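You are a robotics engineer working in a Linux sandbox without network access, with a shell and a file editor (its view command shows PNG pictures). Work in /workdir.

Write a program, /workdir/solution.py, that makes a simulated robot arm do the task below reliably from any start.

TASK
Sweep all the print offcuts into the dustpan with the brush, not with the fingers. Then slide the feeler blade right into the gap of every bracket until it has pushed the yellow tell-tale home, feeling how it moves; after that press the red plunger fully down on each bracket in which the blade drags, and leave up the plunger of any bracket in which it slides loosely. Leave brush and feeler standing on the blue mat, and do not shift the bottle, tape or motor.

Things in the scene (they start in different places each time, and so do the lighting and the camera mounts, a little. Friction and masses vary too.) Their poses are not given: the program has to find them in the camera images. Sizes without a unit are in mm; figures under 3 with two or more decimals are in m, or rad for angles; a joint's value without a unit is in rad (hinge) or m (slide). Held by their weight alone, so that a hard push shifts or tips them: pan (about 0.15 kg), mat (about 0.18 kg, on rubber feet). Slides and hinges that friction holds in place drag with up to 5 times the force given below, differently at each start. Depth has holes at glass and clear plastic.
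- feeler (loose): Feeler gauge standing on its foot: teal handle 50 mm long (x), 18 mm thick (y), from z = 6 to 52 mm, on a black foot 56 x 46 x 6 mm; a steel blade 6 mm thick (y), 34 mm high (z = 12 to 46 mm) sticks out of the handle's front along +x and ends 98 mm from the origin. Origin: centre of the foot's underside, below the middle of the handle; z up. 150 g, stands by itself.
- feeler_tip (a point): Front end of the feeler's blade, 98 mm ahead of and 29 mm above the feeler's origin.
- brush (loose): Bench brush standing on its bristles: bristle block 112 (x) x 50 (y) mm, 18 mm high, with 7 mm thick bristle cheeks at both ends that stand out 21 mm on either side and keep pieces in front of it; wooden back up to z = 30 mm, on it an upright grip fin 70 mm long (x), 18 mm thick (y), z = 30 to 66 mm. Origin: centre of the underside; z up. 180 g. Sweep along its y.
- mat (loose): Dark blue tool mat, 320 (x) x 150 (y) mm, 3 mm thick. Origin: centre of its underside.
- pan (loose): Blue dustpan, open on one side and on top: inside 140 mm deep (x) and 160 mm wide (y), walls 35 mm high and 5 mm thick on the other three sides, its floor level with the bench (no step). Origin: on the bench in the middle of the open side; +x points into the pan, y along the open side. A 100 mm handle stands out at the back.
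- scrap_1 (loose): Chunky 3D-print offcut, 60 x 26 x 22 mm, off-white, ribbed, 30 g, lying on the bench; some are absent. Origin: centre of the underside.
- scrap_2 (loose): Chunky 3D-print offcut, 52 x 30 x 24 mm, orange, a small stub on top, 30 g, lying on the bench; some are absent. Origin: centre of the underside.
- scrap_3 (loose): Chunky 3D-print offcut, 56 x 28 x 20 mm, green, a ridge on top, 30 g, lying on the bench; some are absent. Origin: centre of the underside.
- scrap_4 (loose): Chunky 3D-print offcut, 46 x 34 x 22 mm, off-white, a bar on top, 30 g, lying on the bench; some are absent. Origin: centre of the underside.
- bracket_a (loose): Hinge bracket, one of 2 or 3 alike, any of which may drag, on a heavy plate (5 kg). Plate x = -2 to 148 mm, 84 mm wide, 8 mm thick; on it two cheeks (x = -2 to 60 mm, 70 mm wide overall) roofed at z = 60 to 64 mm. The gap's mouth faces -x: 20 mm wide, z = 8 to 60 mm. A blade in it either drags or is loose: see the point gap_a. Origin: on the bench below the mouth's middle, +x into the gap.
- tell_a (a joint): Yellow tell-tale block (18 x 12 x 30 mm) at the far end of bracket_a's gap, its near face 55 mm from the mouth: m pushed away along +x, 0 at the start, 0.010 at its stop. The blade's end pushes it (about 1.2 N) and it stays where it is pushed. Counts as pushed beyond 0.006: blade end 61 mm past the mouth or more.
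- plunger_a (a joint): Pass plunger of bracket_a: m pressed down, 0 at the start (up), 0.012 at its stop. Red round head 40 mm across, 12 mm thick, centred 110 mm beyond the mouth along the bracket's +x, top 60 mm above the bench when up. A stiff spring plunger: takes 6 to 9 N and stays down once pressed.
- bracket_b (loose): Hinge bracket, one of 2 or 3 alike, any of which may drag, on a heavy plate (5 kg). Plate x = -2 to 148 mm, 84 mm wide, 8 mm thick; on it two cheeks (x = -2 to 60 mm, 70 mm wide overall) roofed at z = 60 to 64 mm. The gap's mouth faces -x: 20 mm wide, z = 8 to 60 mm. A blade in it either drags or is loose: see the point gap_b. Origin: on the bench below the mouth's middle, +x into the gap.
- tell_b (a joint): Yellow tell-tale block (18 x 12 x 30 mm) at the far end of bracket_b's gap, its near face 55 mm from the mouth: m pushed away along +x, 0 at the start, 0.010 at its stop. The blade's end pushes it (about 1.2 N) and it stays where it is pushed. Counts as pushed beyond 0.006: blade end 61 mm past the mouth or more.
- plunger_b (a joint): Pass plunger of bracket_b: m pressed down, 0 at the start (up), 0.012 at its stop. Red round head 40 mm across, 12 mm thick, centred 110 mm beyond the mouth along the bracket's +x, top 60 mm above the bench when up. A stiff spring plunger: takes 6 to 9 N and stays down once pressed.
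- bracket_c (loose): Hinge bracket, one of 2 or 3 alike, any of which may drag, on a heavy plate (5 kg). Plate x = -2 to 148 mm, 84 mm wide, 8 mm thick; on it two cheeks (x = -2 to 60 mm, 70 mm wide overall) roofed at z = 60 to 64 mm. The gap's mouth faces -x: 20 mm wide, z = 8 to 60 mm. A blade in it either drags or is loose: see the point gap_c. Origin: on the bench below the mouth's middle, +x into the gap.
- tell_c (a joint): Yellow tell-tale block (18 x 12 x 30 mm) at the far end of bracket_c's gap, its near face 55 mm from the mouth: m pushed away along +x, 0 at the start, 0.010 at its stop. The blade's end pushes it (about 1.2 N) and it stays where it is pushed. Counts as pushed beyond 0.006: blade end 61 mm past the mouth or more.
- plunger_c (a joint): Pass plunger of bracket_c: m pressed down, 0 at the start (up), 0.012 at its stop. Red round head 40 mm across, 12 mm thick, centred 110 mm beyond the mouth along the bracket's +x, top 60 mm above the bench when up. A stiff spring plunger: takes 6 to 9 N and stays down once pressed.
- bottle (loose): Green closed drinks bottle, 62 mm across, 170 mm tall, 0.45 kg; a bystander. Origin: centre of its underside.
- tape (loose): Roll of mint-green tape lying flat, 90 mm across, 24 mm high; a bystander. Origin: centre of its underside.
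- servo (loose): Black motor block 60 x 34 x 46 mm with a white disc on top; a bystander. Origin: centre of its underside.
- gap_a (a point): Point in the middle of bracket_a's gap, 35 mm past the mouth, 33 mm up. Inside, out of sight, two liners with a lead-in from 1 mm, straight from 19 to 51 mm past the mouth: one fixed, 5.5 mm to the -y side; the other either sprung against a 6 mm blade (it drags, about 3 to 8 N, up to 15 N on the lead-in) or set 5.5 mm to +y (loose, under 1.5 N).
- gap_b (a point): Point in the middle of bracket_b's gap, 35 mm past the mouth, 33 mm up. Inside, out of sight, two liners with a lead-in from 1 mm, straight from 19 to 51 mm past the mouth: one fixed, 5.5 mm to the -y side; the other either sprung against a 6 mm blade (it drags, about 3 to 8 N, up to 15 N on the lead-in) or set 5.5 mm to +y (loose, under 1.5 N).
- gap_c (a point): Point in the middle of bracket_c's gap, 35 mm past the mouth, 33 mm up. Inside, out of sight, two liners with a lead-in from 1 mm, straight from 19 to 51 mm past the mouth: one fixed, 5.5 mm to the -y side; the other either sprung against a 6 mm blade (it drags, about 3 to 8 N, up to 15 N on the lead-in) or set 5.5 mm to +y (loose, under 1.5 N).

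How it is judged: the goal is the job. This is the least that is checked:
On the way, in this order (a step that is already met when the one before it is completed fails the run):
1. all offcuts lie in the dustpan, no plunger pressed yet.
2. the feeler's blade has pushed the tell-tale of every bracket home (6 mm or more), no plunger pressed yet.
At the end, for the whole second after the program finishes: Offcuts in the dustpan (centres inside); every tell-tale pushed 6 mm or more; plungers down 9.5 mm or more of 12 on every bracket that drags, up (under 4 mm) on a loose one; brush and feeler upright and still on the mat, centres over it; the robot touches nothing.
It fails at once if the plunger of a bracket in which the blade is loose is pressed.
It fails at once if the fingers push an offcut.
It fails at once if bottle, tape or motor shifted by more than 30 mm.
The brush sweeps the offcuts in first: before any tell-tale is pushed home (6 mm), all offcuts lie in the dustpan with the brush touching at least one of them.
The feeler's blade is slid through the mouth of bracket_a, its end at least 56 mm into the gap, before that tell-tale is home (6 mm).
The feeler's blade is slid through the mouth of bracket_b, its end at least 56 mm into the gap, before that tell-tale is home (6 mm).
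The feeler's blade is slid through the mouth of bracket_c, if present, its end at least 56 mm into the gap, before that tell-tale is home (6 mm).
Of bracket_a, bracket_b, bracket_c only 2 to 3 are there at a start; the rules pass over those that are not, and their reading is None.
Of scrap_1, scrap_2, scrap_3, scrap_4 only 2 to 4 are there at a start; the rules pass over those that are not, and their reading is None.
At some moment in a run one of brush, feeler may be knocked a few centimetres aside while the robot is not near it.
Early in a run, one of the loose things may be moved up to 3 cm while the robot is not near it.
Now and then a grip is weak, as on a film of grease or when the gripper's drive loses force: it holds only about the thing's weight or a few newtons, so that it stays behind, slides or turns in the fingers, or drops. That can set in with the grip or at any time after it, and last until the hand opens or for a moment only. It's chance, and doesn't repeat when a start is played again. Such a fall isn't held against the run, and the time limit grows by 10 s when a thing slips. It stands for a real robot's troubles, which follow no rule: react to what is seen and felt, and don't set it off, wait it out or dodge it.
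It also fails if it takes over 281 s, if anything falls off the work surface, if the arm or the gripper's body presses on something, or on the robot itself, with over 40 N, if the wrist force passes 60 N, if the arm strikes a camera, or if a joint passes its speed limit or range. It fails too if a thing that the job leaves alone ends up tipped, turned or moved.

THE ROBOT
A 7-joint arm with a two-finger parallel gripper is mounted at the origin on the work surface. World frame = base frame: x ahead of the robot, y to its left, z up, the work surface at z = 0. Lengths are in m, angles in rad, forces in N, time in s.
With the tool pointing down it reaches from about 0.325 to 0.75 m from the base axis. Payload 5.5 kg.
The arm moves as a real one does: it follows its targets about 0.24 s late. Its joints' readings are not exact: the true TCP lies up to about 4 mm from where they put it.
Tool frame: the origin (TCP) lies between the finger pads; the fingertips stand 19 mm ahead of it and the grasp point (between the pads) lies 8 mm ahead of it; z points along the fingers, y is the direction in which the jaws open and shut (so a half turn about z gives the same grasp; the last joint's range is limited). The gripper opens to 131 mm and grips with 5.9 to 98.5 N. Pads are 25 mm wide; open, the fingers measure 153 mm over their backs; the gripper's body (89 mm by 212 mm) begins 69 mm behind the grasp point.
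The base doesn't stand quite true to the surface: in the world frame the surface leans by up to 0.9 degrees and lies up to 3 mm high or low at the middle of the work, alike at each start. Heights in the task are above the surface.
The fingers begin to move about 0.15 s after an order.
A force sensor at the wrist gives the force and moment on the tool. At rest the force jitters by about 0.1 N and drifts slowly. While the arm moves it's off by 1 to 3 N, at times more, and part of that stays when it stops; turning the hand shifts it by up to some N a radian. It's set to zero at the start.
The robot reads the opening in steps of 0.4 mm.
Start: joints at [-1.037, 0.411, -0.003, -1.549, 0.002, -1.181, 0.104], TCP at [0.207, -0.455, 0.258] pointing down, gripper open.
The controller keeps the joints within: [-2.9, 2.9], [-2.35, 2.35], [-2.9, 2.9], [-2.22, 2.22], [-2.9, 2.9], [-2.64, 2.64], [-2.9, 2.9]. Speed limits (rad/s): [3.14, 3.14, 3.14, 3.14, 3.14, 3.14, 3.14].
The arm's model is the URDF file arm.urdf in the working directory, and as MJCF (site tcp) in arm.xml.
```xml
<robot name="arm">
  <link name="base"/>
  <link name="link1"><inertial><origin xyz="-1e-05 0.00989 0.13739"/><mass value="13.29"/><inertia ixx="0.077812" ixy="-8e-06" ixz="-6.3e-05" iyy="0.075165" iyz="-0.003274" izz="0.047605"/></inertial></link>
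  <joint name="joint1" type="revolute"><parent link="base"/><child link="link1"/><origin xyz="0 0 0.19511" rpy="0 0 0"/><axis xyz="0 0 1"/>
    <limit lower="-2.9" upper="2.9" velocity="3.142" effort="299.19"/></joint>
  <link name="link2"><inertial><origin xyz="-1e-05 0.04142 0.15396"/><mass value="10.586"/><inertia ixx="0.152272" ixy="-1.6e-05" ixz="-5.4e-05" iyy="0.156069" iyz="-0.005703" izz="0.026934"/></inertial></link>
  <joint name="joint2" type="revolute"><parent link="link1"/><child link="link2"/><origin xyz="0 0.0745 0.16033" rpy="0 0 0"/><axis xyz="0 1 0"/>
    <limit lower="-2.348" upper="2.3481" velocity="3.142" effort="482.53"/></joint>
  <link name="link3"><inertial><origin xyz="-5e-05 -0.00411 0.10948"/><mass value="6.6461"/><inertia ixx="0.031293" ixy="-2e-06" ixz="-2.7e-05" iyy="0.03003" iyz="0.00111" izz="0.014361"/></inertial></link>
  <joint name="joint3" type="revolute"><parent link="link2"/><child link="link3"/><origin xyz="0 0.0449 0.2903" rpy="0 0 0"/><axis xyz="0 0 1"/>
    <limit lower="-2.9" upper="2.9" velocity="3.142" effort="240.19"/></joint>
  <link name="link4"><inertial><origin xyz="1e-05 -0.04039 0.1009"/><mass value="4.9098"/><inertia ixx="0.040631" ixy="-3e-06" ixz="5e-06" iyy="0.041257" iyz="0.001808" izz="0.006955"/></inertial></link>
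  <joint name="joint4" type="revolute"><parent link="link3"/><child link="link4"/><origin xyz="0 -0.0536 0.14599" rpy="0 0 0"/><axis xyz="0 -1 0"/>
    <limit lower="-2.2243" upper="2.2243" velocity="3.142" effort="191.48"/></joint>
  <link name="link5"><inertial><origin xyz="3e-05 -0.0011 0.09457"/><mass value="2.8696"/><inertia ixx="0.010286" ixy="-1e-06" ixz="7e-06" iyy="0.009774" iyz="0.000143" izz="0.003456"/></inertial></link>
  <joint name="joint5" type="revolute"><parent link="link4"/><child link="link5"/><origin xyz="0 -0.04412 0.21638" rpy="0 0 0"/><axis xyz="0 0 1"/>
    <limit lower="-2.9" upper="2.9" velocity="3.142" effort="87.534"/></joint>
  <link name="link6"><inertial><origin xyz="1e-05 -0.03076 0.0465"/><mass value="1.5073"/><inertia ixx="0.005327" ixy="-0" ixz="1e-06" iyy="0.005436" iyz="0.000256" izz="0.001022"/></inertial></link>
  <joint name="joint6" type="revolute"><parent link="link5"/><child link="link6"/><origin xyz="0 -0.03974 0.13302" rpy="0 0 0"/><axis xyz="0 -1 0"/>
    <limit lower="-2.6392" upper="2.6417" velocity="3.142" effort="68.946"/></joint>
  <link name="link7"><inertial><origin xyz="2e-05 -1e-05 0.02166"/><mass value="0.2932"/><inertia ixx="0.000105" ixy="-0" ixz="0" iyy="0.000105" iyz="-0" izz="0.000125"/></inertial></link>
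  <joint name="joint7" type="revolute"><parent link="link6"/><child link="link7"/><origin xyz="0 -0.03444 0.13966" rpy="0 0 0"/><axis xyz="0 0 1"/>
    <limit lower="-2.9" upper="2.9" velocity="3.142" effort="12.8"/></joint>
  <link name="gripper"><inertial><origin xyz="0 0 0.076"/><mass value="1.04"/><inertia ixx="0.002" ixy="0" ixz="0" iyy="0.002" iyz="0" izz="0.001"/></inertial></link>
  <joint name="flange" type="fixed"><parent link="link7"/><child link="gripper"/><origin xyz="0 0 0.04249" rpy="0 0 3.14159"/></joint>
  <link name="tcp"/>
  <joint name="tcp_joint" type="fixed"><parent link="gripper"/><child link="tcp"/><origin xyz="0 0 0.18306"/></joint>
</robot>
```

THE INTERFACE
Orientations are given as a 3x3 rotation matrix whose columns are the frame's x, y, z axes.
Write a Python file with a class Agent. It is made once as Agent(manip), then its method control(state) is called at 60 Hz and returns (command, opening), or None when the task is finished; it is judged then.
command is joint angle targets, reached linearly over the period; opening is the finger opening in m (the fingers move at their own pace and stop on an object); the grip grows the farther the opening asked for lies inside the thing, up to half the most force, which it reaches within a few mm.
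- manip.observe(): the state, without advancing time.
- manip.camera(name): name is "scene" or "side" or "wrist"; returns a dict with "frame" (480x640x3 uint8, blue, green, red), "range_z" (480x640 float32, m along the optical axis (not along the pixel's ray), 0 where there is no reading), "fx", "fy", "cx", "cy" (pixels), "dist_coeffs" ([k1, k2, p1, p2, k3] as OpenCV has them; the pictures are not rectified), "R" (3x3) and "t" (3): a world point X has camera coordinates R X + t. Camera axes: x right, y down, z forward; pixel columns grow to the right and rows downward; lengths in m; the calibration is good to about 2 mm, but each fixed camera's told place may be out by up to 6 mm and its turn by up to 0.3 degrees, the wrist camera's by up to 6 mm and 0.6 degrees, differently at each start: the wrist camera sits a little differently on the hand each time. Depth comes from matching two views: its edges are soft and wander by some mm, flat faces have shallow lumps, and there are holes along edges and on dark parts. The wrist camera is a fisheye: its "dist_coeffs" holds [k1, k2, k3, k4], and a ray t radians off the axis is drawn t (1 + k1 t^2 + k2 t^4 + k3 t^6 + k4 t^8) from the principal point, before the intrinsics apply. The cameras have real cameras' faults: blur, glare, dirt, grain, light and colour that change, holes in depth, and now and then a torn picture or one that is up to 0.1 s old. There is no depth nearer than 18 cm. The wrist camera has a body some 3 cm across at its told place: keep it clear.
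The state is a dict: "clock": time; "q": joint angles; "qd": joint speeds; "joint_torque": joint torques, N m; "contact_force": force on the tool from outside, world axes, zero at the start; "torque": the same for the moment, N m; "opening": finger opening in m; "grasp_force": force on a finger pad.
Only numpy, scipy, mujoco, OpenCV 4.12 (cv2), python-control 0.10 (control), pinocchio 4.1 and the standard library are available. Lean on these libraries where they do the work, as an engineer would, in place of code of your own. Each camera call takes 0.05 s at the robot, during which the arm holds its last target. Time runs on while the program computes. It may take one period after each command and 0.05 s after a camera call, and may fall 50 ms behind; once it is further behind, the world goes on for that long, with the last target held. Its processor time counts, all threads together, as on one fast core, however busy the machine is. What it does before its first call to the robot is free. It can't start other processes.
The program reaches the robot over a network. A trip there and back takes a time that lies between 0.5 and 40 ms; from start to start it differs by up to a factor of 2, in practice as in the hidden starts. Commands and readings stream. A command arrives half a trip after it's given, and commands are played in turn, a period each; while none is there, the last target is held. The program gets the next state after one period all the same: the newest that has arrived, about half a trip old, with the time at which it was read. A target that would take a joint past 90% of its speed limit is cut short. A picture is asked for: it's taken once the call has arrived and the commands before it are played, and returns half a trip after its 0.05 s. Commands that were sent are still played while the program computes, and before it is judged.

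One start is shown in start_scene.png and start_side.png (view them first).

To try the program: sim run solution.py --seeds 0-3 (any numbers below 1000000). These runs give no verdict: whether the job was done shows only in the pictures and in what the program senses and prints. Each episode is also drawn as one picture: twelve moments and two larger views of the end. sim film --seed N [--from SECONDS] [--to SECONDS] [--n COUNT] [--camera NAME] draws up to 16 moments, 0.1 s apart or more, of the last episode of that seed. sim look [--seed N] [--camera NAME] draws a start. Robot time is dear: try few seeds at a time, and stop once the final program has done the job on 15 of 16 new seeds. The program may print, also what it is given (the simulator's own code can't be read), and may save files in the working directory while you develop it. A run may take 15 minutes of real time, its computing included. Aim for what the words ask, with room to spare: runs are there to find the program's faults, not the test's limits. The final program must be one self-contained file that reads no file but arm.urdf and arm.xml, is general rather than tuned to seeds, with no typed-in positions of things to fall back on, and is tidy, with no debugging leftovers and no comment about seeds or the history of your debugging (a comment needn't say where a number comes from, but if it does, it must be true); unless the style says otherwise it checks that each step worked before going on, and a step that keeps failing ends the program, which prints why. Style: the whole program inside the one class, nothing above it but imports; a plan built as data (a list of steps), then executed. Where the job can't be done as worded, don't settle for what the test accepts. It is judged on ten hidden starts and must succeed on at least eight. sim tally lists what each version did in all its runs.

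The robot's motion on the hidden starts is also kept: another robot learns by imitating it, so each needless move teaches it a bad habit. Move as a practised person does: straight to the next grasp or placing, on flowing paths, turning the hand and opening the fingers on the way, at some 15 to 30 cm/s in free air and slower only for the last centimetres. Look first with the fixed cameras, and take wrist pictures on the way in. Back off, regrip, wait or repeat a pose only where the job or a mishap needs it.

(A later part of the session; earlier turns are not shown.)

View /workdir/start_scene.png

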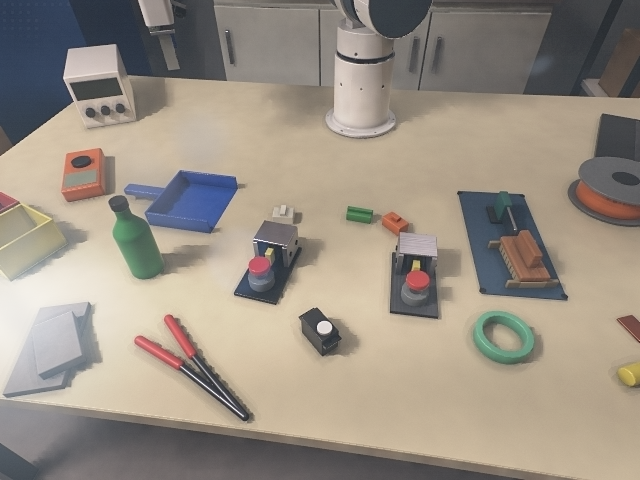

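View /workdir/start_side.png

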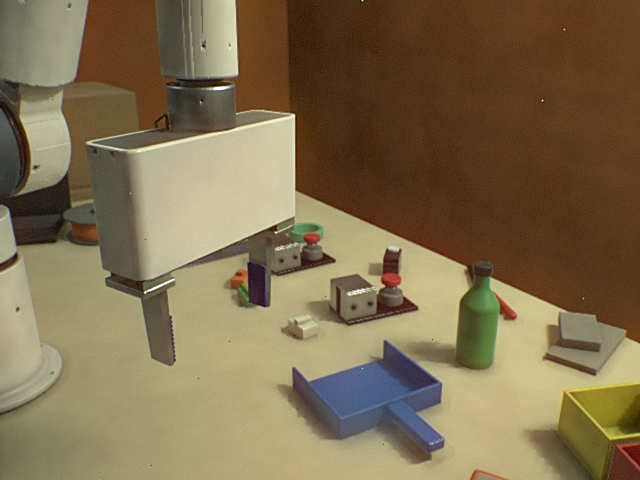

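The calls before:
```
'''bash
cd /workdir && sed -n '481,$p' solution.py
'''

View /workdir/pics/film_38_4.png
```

```text
        self.force_limits = (30.0, 55.0)
        felt = []

        def bottoms():
            push = self.force(2)[2]
            if push > 3.5:
                felt.append((self.hand[2], push))
            before = [force for z, force in felt if z > self.hand[2] + 0.001]
            return push > 46 or (self.hand[2] < head[2] - 0.008 and push > max(before, default=10) + 2.5)

        stopped = yield from self.glide([self.at_height(head, head[2] - 0.028)], self.CREEP, watch=bottoms)
        travel = felt[0][0] - self.hand[2] if felt else 0.0
        depth = head[2] - self.hand[2]
        self.restart(self.hand)
        yield from self.glide([head + [0, 0, 0.008, 0]], 0.07)
        if not stopped or max(travel, depth) < 0.0105:
            raise self.Mishap(f"plunger {index + 1} gave only {travel * 1000:.1f} mm")
        self.say(f"plunger {index + 1} pressed by {travel * 1000:.1f} mm")

    def inspect(self):
        """Lifts the hand clear, looks the finished job over and puts right what has been upset."""
        yield from self.glide([self.at_height(self.target, 0.125)], self.CARRY)
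        yield from self.until(lambda: self.hand[2] > 0.12)
        view, *others = (self.look(name) for name in ("scene", "wrist", "side"))
        for tool in self.TOOLS:
            poses = (self.locate(each, tool, self.things[tool]) for each in (view, *others))
            seen = next((pose for pose in poses if pose is not None), None)
            if seen is None:
                yield from self.sight(tool)
            else:
                self.things[tool] = seen
            if (abs(self.to_local(self.things["mat"], self.things[tool][:2])) > (0.145, 0.062)).any():
                yield from self.take(tool)
                yield from self.stow()
                raise self.Mishap(f"the {tool} had to be put back on the mat")
        for index, pose in enumerate(self.brackets):
            spots = self.to_bench(pose, np.mgrid[-0.008:0.009:0.002, -0.008:0.009:0.002].reshape(2, -1).T + self.PLUNGER)
            if self.drags[index] and 0.056 < np.median(np.nan_to_num(self.probe(view, spots, 0.054)[0])) < 0.066:
                yield from self.press(index)
                raise self.Mishap(f"plunger {index + 1} had come up again")

    def recover(self, mishap):
        """Lets the force of a bump die down, and lets go of a tool that is badly held."""
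        self.force_limits, self.needs_grip = (np.inf, np.inf), False
        self.absorb_trim()
        yield from self.until(lambda: np.linalg.norm(self.force(3)) < 10)
        if self.held and isinstance(mishap, self.Slip):
            yield from self.set_down(self.held.z + self.base_under(self.target))

    # ---------------------------------------------------------------------------- stroke planning
    # Strokes are planned in the pan's frame: x into the pan, headings from that direction.

    def brush_fits(self, path, offcuts, margin=0.004):
        """Whether the brush can land at the first of some pan-frame poses and pass through the rest."""
        pan = self.things["pan"]
        poses = np.vstack([np.linspace(a, b, int(np.linalg.norm((b - a)[:2]) / 0.012) + 2)
                           for a, b in zip(path, path[1:])])
        poses = np.c_[self.to_bench(pan, poses[:, :2]), poses[:, 2] + pan[2] + np.pi / 2]
        if self.clearance("brush", poses[0], self.to_bench(pan, offcuts)) < 0.005:
            return False
        radii = np.hypot(poses[:, 0], poses[:, 1])
        tall = self.clutter[self.clutter[:, 2] > 0.10, :2]
        body = (0.0, -0.045, 0.045, -0.106, 0.106, False)
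        fixed = self.obstacles("brush", clutter=True)
        return (radii.min() > 0.33 and radii.max() < 0.74
                and all(self.clearance("brush", pose, fixed) > margin
                        and self.gap_to(body, self.to_local(pose, tall)).min(initial=1) > 0.025 for pose in poses))

    def depth_allowed(self, inside, side, load):
        """How far in the brush may go without pressing a load of offcuts against the pan's back."""
        ahead = inside[(inside[:, 1] > side + load[0] - 0.002) & (inside[:, 1] < side + load[1] + 0.002)]
        filled = len(np.unique(np.round(ahead[:, 0] / 0.004))) * 0.004
        return min(self.STROKE_END, self.PAN_DEPTH - filled - load[2] - self.BRUSH_FACE)

    def plan_onward(self, strays):
        """The rest of a stroke that was broken off, if the brush still stands behind all the strays."""
        pan, pose = self.things["pan"], self.tool_pose(self.target)
        here = np.r_[self.to_local(pan, pose[:2]), pose[2] - pan[2] - np.pi / 2]
        side = np.clip(here[1], -self.PAN_PLAY, self.PAN_PLAY)
        gate, end = np.array([self.GATE, side, here[2] / 4]), np.array([self.STROKE_END, side, 0.0])
        path = [here, gate, end] if here[0] < self.GATE else [here, end]
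        ahead = np.array([self.to_local(here, cells).mean(0) for cells in strays])
        if (self.base_height() < 0.015 and here[0] < end[0] - 0.03 and abs(here[1] - side) < 0.002 + 0.3 * max(gate[0] - here[0], 0)
                and (ahead[:, 0] > self.BRUSH_FACE).all() and (abs(ahead[:, 1]) < 0.05).all()
                and self.brush_fits(path, np.zeros((0, 2)))):
            return SimpleNamespace(path=path, run_up=None)
        return None

    def plan_stroke(self, strays, inside):
        """The straight stroke into the pan that holds the most strays best between the cheeks."""
        everything = np.vstack(strays + [inside])
        options = []
        for side in np.linspace(-self.PAN_PLAY, self.PAN_PLAY, 5):
            gate = np.array([self.GATE, side, 0.0])
            for heading in np.linspace(-0.7, 0.7, 57):
                line = np.r_[gate[:2], heading]
                caught = []
                for cells in strays:
                    local = self.to_local(line, cells)
                    is_near = cells[:, 0].max() > -0.035
                    if is_near and (abs(heading) > 0.2 or abs(cells[:, 1]).max() > 0.082):
                        continue
                    if abs(local[:, 1].mean()) < (0.057 if is_near else 0.045):
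                        caught.append(local)
                if not caught:
                    continue
                cells = np.vstack(caught)
                is_short = cells[:, 0].min() > 0.02
                if is_short and abs(heading) > 1e-6:
                    continue
                length = min(np.ptp(cells[:, 0]), 0.03 * len(caught) + 0.015)
                end = self.depth_allowed(inside, side, (cells[:, 1].min(), cells[:, 1].max(), length))
                if end + self.BRUSH_FACE < max(gate[0] + cells[:, 0].min() + 0.008, -0.02):
                    continue
                cost = (abs(cells[:, 1]).max() + 0.3 * abs(side + 0.09 * heading * (len(caught) > 2))
                        + 0.02 * abs(heading) - 0.1 * len(caught) - end)
                options.append((cost, line, cells[:, 0].min(), end))
        options.sort(key=lambda option: option[0])
        roomy = [(option, 0.011) for option in options if option[0] < options[0][0] + 0.015]
        for (_, line, rear, end), margin in roomy[:25] + [(option, 0.004) for option in options[:80]]:
            for run_up in (0.05, 0.025, 0.012):
                back = rear - self.BRUSH_FACE - run_up
                path = [np.r_[self.to_bench(line, [back, 0]), line[2]], np.array([end, line[1], 0.0])]
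                if back < 0:
                    path.insert(1, np.r_[line[:2], line[2] / 4])
                if self.brush_fits(path, everything, margin):
                    return SimpleNamespace(path=path, run_up=run_up)
        return None

    def plan_nudge(self, strays, inside):
        """A short push, with the brush's face or its end, that brings a stray before free room in the pan."""
        cells = max(strays, key=len)
        everything, middle = np.vstack(strays + [inside]), cells.mean(0)
        brackets = self.to_local(self.things["pan"], self.obstacles("pan", *self.TOOLS))

        def trouble(x, y):
            blocked = self.STROKE_END - self.depth_allowed(inside, y, (-0.025, 0.025, 0.045))
            beside = max(abs(y) - 0.035, 0)
            return beside + blocked + 2 * max(x + 0.03, 0) * (abs(y) > 0.078) + 0.1 * abs(x + 0.05)

        def crowding(shift):
            points = cells[::6] + shift
            return max(sum((self.gap_to(wall, points) < 0.002).mean() for wall in self.TOPS["pan"]),
                       float(np.linalg.norm(brackets - middle - shift, axis=1).min() < 0.03))

        options = []
        for heading in np.radians(np.arange(-180, 180, 15)):
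            along = self.turn(heading)[:, 0]
            pushes = []
            for length in np.arange(0.01, 0.16, 0.01):
                if crowding(length * along) > crowding(0 * along) + 0.03:
                    break
                pushes.append((trouble(*(middle + length * along)) + 0.1 * length + 0.004 * abs(np.sin(heading)), length))
            for cost, length in sorted(pushes)[:3]:
                if cost < trouble(*middle):
                    options += [(cost + 0.1 * abs(offset) + 0.012 * endwise, heading, offset, length, endwise)
                                for offset in (0, -0.02, 0.02, -0.035, 0.035, -0.05, 0.05) for endwise in (0, 1)]
        for _, heading, offset, length, endwise in sorted(options):
            line = np.r_[self.to_bench(np.r_[middle, heading], [0, offset]), heading]
            x, y = self.to_local(line, cells).T
            reach = np.where(abs(y) < 0.046, 0.056, -1) if endwise else np.select([abs(y) < 0.049, abs(y) < 0.056], [0.025, 0.046], -1)
            touch = (x - reach).min()
            path = [np.r_[self.to_bench(line, [along, 0]), heading + endwise * np.pi / 2]
                    for along in (touch - 0.011, touch + length)]
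            if self.brush_fits(path, everything):
                return SimpleNamespace(path=path, run_up=0.0)
        return None

    def aim_heap(self, view, gate, end):
        """Shifts the end of a stroke so that the heap before the brush passes between the pan's walls."""
        self.refresh(view, "pan")
        brush = self.to_local(self.things["pan"], self.tool_pose(self.hand)[:2])
        strays, _ = self.find_offcuts([view])
        heap = [cells for cells in strays if cells[:, 0].mean() > brush[0] + self.BRUSH_FACE]
        if not heap:
            return [gate, end]
        heap = np.vstack(heap) - brush
        side = np.clip(-np.mean(np.percentile(heap[:, 1], [1, 99])), -self.PAN_PLAY, self.PAN_PLAY)
        depth = np.clip(self.PAN_DEPTH + 0.005 - np.percentile(heap[:, 0], 99), gate[0], end[0])
        for side in np.linspace(side, gate[1], 4):
            path = [np.array([gate[0], side, gate[2]]), np.array([depth, side, 0.0])]
            if self.brush_fits([path[0] - [0.02, 0, 0], *path], np.zeros((0, 2)), 0.007):
                break
        return path

    def free_spot(self, tool):
        """The pose on the mat nearest to a tool's resting place that is clear of other things."""
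        mat, rest = self.things["mat"], np.array(self.TOOLS[tool].rest)
        others = self.obstacles(tool, clutter=True)
        spots = np.mgrid[-0.13:0.135:0.01, -0.05:0.055:0.01].reshape(2, -1).T
        spots = np.vstack([rest, spots[np.argsort(np.linalg.norm(spots - rest, axis=1))]])
        others = others[np.linalg.norm(others - mat[:2], axis=1) < 0.27]
        for margin in (0.014, 0.006):
            for spot in spots:
                pose = np.r_[self.to_bench(mat, spot), mat[2]]
                if self.clearance(tool, pose, others) > margin:
                    return pose
        raise self.Mishap(f"there is no room for the {tool} on the mat")

    # ---------------------------------------------------------------------------------- motion

    def tcp(self, joints):
        self.data.qpos[:] = joints
        mujoco.mj_kinematics(self.model, self.data)
        return self.data.site_xpos[0].copy(), self.data.site_xmat[0].reshape(3, 3).copy()

    def measure_hand(self):
        place, axes = self.tcp(self.state["q"])
        ahead = self.bench.T @ axes[:, 0]
        return np.r_[self.bench.T @ place - [0, 0, self.floor], np.arctan2(ahead[1], ahead[0])]

    def solve(self, pose):
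        """Joint angles for a hand pose, with the arm's spare third joint kept still."""
        axes = self.bench @ Rotation.from_euler("xz", [np.pi, pose[3]]).as_matrix()
        free, jacobian = [0, 1, 3, 4, 5, 6], np.zeros((6, 7))
        joints = self.joints.copy()
        for _ in range(2):
            place, now = self.tcp(joints)
            mujoco.mj_comPos(self.model, self.data)
            mujoco.mj_jacSite(self.model, self.data, jacobian[:3], jacobian[3:], 0)
            error = np.r_[self.bench @ pose[:3] - place, Rotation.from_matrix(axes @ now.T).as_rotvec()]
            J = jacobian[:, free]
            joints[free] += J.T @ np.linalg.solve(J @ J.T + 1e-5 * np.eye(6), error)
        joints = self.joints + np.clip(joints - self.joints, -2 * self.PERIOD, 2 * self.PERIOD)
        self.joints = np.clip(joints, *(self.model.jnt_range * 0.99).T)
        return self.joints

    def force(self, count):
        return np.mean(list(self.forces)[-count:], axis=0) - self.tare

    def tick(self):
        """Lets one period pass, watching for bumps and for a failing grip."""
        yield
        if self.held and self.state["opening"] < 0.013:
            tool, self.opening = self.held.name, self.AJAR
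            self.things[tool], self.held = self.tool_pose(self.hand), None
            self.restart(self.at_height(self.command, max(self.command[2], self.hand[2])))
            raise self.Slip(f"the {tool} slipped out of the fingers")
        push = self.force(2)
        if np.hypot(*push[:2]) > self.force_limits[0] or abs(push[2]) > self.force_limits[1]:
            self.restart(self.hand + np.r_[0.007 * push / np.linalg.norm(push), 0])
            raise (self.Slip if self.held and self.base_height() < 0.035 else self.Mishap)("the hand met resistance")
        if self.held and self.needs_grip and self.state["grasp_force"] < 25 and self.base_height() < 0.038:
            if self.target[2] > self.hand[2] + 0.02:
                self.restart(self.hand)
            raise self.Slip(f"the grip on the {self.held.name} went weak")

    def glide(self, poses, speed, radius=0.02, watch=None):
        """Runs the target through hand poses, rounding the corners. True if watch() cut it short."""
        scale = np.array([1, 1, 1, 0.2])
        knots = np.vstack([self.target, *poses]) * scale
        path, blend = [knots[0]], np.linspace(0, 1, 12)[:, None]
        for before, corner, after in zip(knots, knots[1:], knots[2:]):
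            enter, leave = ((end - corner) * min(0.5, radius / (np.linalg.norm(end - corner) + 1e-9))
                            for end in (before, after))
            path.extend(corner + (1 - blend) ** 2 * enter + blend ** 2 * leave)
        path = np.array(path + [knots[-1]])
        along = np.r_[0, np.cumsum(np.linalg.norm(np.diff(path, axis=0), axis=1))]
< truncated lines 259-410 >
...r if name == "wrist" else self.shifts[name])
        if name == "wrist":
            pivot = eye + R @ self.mount.tcp
        points = (rays[::8, ::8] * depth[::8, ::8, None])[depth[::8, ::8] > 0] @ R.T + eye
        points = points[(abs(points[:, 2]) < 0.035) & (np.hypot(points[:, 0], points[:, 1]) < 0.85)]
        if self.things.get("mat") is not None:
            points = points[(abs(self.to_local(self.things["mat"], points[:, :2])) > (0.175, 0.09)).any(1)]
        if len(points) < 100:
            raise self.Mishap(f"the {name} camera does not show the bench")
        rows = np.c_[points[:, :2], np.ones(len(points))]
        miss = points[:, 2] - np.median(points[:, 2])
        for band in (0.008, 0.004, 0.002, 0.0015):
            flat = abs(miss) < band
            plane = np.linalg.lstsq(rows[flat], points[flat, 2], rcond=None)[0]
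            miss = points[:, 2] - rows @ plane
        level = Rotation.from_rotvec([-plane[1], plane[0], 0]).as_matrix()
        floor = plane @ [pivot[0], pivot[1], 1]
        R, eye = level @ R, level @ (eye - pivot) + pivot - [0, 0, floor]
        height = (rays @ R[2].astype(np.float32)) * depth + np.float32(eye[2])
        height[depth == 0] = np.nan
        height[depth < 0] = np.inf  # outside the picture counts as hidden
        view = SimpleNamespace(name=name, K=K, R=R, eye=eye, depth=depth, height=height, frame=shot["frame"],
                               floor=floor, slope=plane[:2])
        if name == "wrist":
            ahead = R @ self.mount.ahead
            view.hand = np.r_[pivot - [0, 0, floor], np.arctan2(ahead[1], ahead[0])]
        return view

    @staticmethod
    def section(view, image, z, corner, cell, size):
        """Top-down map of what a camera sees through the cells of a level grid at height z."""
        grid = np.array([[cell, 0, corner[0]], [0, cell, corner[1]], [0, 0, z]])
        grid[:, 2] -= view.eye
        return cv2.warpPerspective(image, view.K @ view.R.T @ grid, size, borderValue=np.inf,
                                   flags=cv2.INTER_NEAREST | cv2.WARP_INVERSE_MAP)

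    @staticmethod
    def probe(view, spots, z):
        """The heights seen through some spots at height z, and whether these are too near for depth."""
        points = np.concatenate([spots, np.broadcast_to(z, spots.shape[:-1])[..., None]], axis=-1)
        seen = np.atleast_3d((points - view.eye) @ view.R @ view.K.T).reshape(-1, spots.shape[-2], 3)
        pixels = (seen[..., :2] / seen[..., 2:]).astype(np.float32)
        heights = cv2.remap(view.height, pixels, None, cv2.INTER_NEAREST, borderValue=np.inf)
        return heights.reshape(spots.shape[:-1]), seen[..., 2].reshape(spots.shape[:-1]) < 0.185

    def mat_colour(self, view):
        """Positive where a pixel is bluer and darker than the bench."""
        frame = cv2.remap(cv2.blur(view.frame, (3, 3)), *self.lenses[view.name][1], cv2.INTER_LINEAR)
        colour = cv2.log(frame.astype(np.float32) + 8)
        tint = colour[..., 0] - 1.3 * colour[..., 2]
        return np.clip((tint - np.median(tint[::4, ::4][abs(view.height[::4, ::4]) < 0.002])) / 0.16 - 1, -1, 1)

    def make_stencils(self, tops):
        """For every step of a full turn and level of a thing, weights: plus on its tops, minus around them."""
        half = int((np.linalg.norm(self.outline(tops, 0.01)[:, :2], axis=1).max() + 0.016) / self.MATCH_CELL)
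        axis = np.arange(-half, half + 1) * self.MATCH_CELL
        levels, stencils = np.array([top[0] for top in tops]), []
        for yaw in np.arange(0, 2 * np.pi - 1e-6, self.MATCH_TURN):
            local = np.dstack(np.meshgrid(axis, axis)) @ self.turn(yaw)
            gaps, weights = np.array([self.gap_to(top, local) for top in tops]), {}
            for z in set(levels):
                own = gaps[levels == z].min(0)
                on = (own < self.MATCH_CELL / 2) & (gaps[levels > z].min(0, initial=1) > 0)
                off = (own < 0.016) & (gaps[levels > z - 0.012].min(0) > 0.005)
                weights[z] = ((on / on.sum() - off / off.sum()) / 2 / len(set(levels))).astype(np.float32)
            stencils.append(weights)
        return half, stencils

    def match(self, view, kind, centre, span, yaw, swing, base=0.0, least=None):
        """Poses, best first, at which a thing's tops agree with a view by at least a score (1 at most)."""
        cell, (half, stencils) = self.MATCH_CELL, self.stencils[kind]
        turns = np.arange(round((yaw - swing) / self.MATCH_TURN), round((yaw + swing) / self.MATCH_TURN) + 1)
        steps = (np.broadcast_to(span, 2) / cell).astype(int)
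        grid = centre - (steps + half) * cell, cell, tuple(2 * (steps + half) + 1)
        # Cutting below the tops keeps the walls that face a slanting camera from pulling the match its way.
        slack, below = (0.006, 0.0) if view.name == "wrist" else (0.012, 0.006 * (kind != "mat"))
        signs = {}
        for z in stencils[0]:
            rise = self.section(view, view.height, z + base - below, *grid) - z - base
            if kind == "mat":
                signs[z] = np.where(rise < 0.008, self.section(view, self.mat_colour(view), z, *grid), np.float32(0))
            else:
                signs[z] = (abs(rise) < slack).astype(np.float32) - (rise < -slack)
        scores = np.array([sum(cv2.matchTemplate(signs[z], weights, cv2.TM_CCORR)
                               for z, weights in stencils[k % len(stencils)].items()) for k in turns])
        found = []
        while len(found) < 3 and scores.max() > (least or self.LEAST_SCORE[kind]):
            peak = np.array(np.unravel_index(scores.argmax(), scores.shape))
            low = np.maximum(peak - (2, 3, 3), 0)
            near = scores[tuple(map(slice, low, peak + (3, 4, 4)))]
            weight = np.maximum(near - 0.88 * near.max(), 0).ravel()
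            k, j, i = low + np.indices(near.shape).reshape(3, -1) @ weight / weight.sum()
            found.append(np.r_[centre + (np.array([i, j]) - steps) * cell, (turns[0] + k) * self.MATCH_TURN])
            scores[:, max(peak[1] - 18, 0):peak[1] + 19, max(peak[2] - 18, 0):peak[2] + 19] = -1
        return found

    def fit_edges(self, view, edges, pose, base=0.0, reach=0.005):
        """Fits outline rows to the height steps in a wrist view: the pose, and which rows agree with it."""
        spots, levels, normals = edges[:, :2], edges[:, 2] + base, edges[:, 3:]
        pitch, drop = 0.0004, 0.004
        offsets = np.arange(-reach, reach + 1e-6, pitch)
        lever = spots[:, 0] * normals[:, 1] - spots[:, 1] * normals[:, 0]
        pose = np.array(pose)
        for _ in range(3):
            spot, normal = self.to_bench(pose, spots), normals @ self.turn(pose[2]).T
            facing = ((view.eye[:2] - spot) * normal).sum(1) > 0.005
            height, too_near = self.probe(view, spot[:, None] + offsets[:, None] * normal[:, None],
                                          (levels - drop * facing)[:, None])
            solid = np.where(np.isnan(height), np.where(too_near, 1.0, 0.5), height > (levels - drop)[:, None])
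            usable = (solid.max(1) == 1) & (solid[:, -3:].max(1) == 0) & ~np.isinf(height).any(1)
            last = len(offsets) - np.argmax(solid[:, ::-1] == 1, axis=1)
            edge = (last + (solid * (np.arange(len(offsets)) >= last[:, None])).sum(1) - 0.5) * pitch - reach
            # The fourth unknown is by how much the depth picture fattens high edges.
            rows, weight = np.c_[normal, lever, levels > 0.02], usable * 1.0
            for _ in range(4):
                step = np.linalg.solve((rows.T * weight) @ rows + np.diag([0.1, 0.1, 2e-4, 0.5]), (rows.T * weight) @ edge)
                miss = edge - rows @ step
                weight = usable / (1 + (miss / 0.001) ** 2)
            pose += step[:3]
        return pose, usable & (abs(miss) < 0.002)

    def locate(self, view, kind, guess, least=None):
        """A thing's pose within some centimetres of a guess, or None."""
        least = least or (self.LEAST_SCORE[kind] if view.name == "scene" else 0.5)
        base = self.base_under(guess) if kind in self.TOOLS else 0.0
        found = self.match(view, kind, guess[:2], 0.06, guess[2], 0.5 if kind in self.TOOLS else 0.25, base, least)
        if not found or view.name != "wrist":
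            return found[0] if found else None
        return self.fit_edges(view, self.outline(self.TOPS[kind], 0.0015), found[0], base)[0]

    def search(self, tool):
        """Looks for a lost tool all over the bench."""
        limit = np.pi / 2 if tool == "brush" else 2.4
        for name in ("scene", "side"):
            found = self.match(self.look(name), tool, *self.WORKSPACE, 0.0, limit, 0.002)
            if found:
                self.things[tool] = found[0]
                return
        raise self.Mishap(f"the {tool} is not to be seen standing upright")

    def refresh(self, view, *kinds):
        """Takes over from a fixed camera the poses of those things that have been moved."""
        def updated(kind, pose):
            seen = self.locate(view, kind, pose)
            tolerance = 0.006 if (kind, view.name) == ("pan", "scene") else 0.013
            return pose if seen is None or np.linalg.norm((seen - pose) * [1, 1, 0.08]) < tolerance else seen

        for kind in kinds:
            if kind == "bracket":
                self.brackets = [updated(kind, pose) for pose in self.brackets]
            else:
                self.things[kind] = updated(kind, self.things[kind])

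    def find_mouth(self, view, guess):
        """A bracket's exact pose from just before its mouth: the plate's front and the block's flanks."""
        front = [(-0.002, y, 0.008, -1, 0) for y in np.arange(-0.039, 0.04, 0.0015)]
        flanks = [[(x, 0.035 * side, 0.064, 0, side) for x in np.arange(0.001, 0.03, 0.0015)]
                  + [(-0.002, 0.035 * side, z, -0.6, 0.8 * side) for z in np.arange(0.04, 0.063, 0.002)]
                  for side in (-1, 1)]
        edges = np.array(front + flanks[0] + flanks[1])
        pose, _ = self.fit_edges(view, edges, guess, reach=0.013)
        pose, agrees = self.fit_edges(view, edges, pose, reach=0.004)
        counts = [part.sum() for part in np.split(agrees, [len(front), len(front) + len(flanks[0])])]
        if counts[0] < 12 or min(counts[1:]) < 4:
            seen = self.locate(self.look("scene"), "bracket", guess)
            guess[:] = guess if seen is None else seen
            raise self.Mishap("the bracket's mouth is not where it was expected")
        return pose

    def play_in_hand(self, view):
        """How far the held tool's nose has slid forward and its ledge has sunk; NaN where not seen."""
        tool, pose, base = self.TOOLS[self.held.name], self.tool_pose(view.hand), view.hand[2] - self.held.z
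        (nose, top), (x0, x1, y0, y1, ledge) = tool.nose, tool.ledge
        slides = np.arange(-0.025, 0.025, 0.0005)
        lanes = np.dstack(np.meshgrid(nose + slides, [-0.001, 0, 0.001]))
        is_past = (self.probe(view, self.to_bench(pose, lanes), base + top)[0] < base + top - 0.017).sum(0) > 1
        slide = slides[is_past.argmax()] - 0.001 if is_past.any() else np.nan
        across = np.linspace(y0, y1, 6)
        patch = np.dstack(np.meshgrid(np.linspace(x0, x1, 8), np.r_[across, -across]))
        heights = self.probe(view, self.to_bench(pose, patch), base + ledge)[0]
        heights = heights[np.isfinite(heights)]
        return slide, base + ledge - np.median(heights) if len(heights) > 12 else np.nan

    def sits_true(self, view):
        slide, sag = self.play_in_hand(view)
        return abs(slide) <= 0.003 and not abs(sag) > 0.003

    def check_hold(self, view):
        if not self.sits_true(view):
            raise self.Slip(f"the {self.held.name} has shifted in the fingers")

    def lane(self):
        """Corner and size in cells of the strip from the pan to the mat in which offcuts may lie."""
        pan, mat = self.things["pan"], self.things["mat"]
        corner = pan[:2] - (0.17, 0.16)
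        return corner, (int(0.33 / self.CELL), int((mat[1] - 0.07 - corner[1]) / self.CELL))

    def find_clutter(self, view):
        """Points (x, y, z) on the bystanders, that is on whatever stands up and is not known."""
        steady = cv2.morphologyEx(view.depth, cv2.MORPH_GRADIENT, np.ones((3, 3))) < 0.012
        keep = (steady & (view.height > 0.015) & (view.height < 0.19))[::3, ::3]
        points = (self.lenses[view.name][2][::3, ::3][keep] * view.depth[::3, ::3][keep, None]) @ view.R.T + view.eye
        corner, size = self.lane()
        in_lane = ((points[:, :2] > corner) & (points[:, :2] < corner + np.multiply(size, self.CELL))).all(1)
        keep = (abs(points[:, :2] - self.WORKSPACE[0]) < self.WORKSPACE[1]).all(1) & ~(in_lane & (points[:, 2] < 0.07))
        keep &= (abs(self.to_local(self.things["mat"], points[:, :2])) > (0.16, 0.085)).any(1)
        for kind, pose in self.solids():
            for top in self.TOPS[kind] + self.PARTS[kind]:
                keep &= self.gap_to(top, self.to_local(pose, points[:, :2])) > 0.02
        return points[keep]

    def find_offcuts(self, views):
        """Cells that offcuts cover, in the pan's frame: a list of the strays', and those in the pan."""
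        corner, size = self.lane()
        z = 0.016
        solid, free, low = np.zeros((3, *size[::-1]), bool)
        for view in views:
            hidden = np.zeros(size[::-1], np.uint8)
            for kind, pose in self.solids():
                for top, x0, x1, y0, y1, _ in self.TOPS[kind] + self.PARTS[kind]:
                    box = self.to_bench(pose, [[x, y] for x in (x0 - 0.005, x1 + 0.005) for y in (y0 - 0.005, y1 + 0.005)])
                    shadow = view.eye[:2] + (box - view.eye[:2]) * (view.eye[2] - z) / (view.eye[2] - max(top + 0.005, z))
                    hull = cv2.convexHull(np.round((np.vstack([box, shadow]) - corner) / self.CELL).astype(np.int32))
                    cv2.fillConvexPoly(hidden, hull, 1)
            height = self.section(view, view.height, z, corner, self.CELL, size)
            solid |= (height > 0.012) & (height < 0.036) & (hidden == 0)
            free |= height < (0.012 if view.name == "wrist" else 0.008)
            low |= self.section(view, view.height, 0.055, corner, self.CELL, size) < 0.042
        covered = cv2.morphologyEx((solid & low & ~free).astype(np.uint8), cv2.MORPH_OPEN, np.ones((5, 5)))
        local = self.to_local(self.things["pan"], corner + np.dstack(np.indices(size[::-1])[::-1]) * self.CELL)
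        return self.split_offcuts(covered, local)

    def split_offcuts(self, covered, local):
        in_pan = (local[..., 0] > -0.004) & (abs(local[..., 1]) < 0.082)
        count, labels, stats, _ = cv2.connectedComponentsWithStats(covered * ~in_pan)
        strays = [local[labels == i] for i in range(1, count) if stats[i, cv2.CC_STAT_AREA] * self.CELL ** 2 > 0.0003]
        return strays, local[(covered > 0) & in_pan]
```

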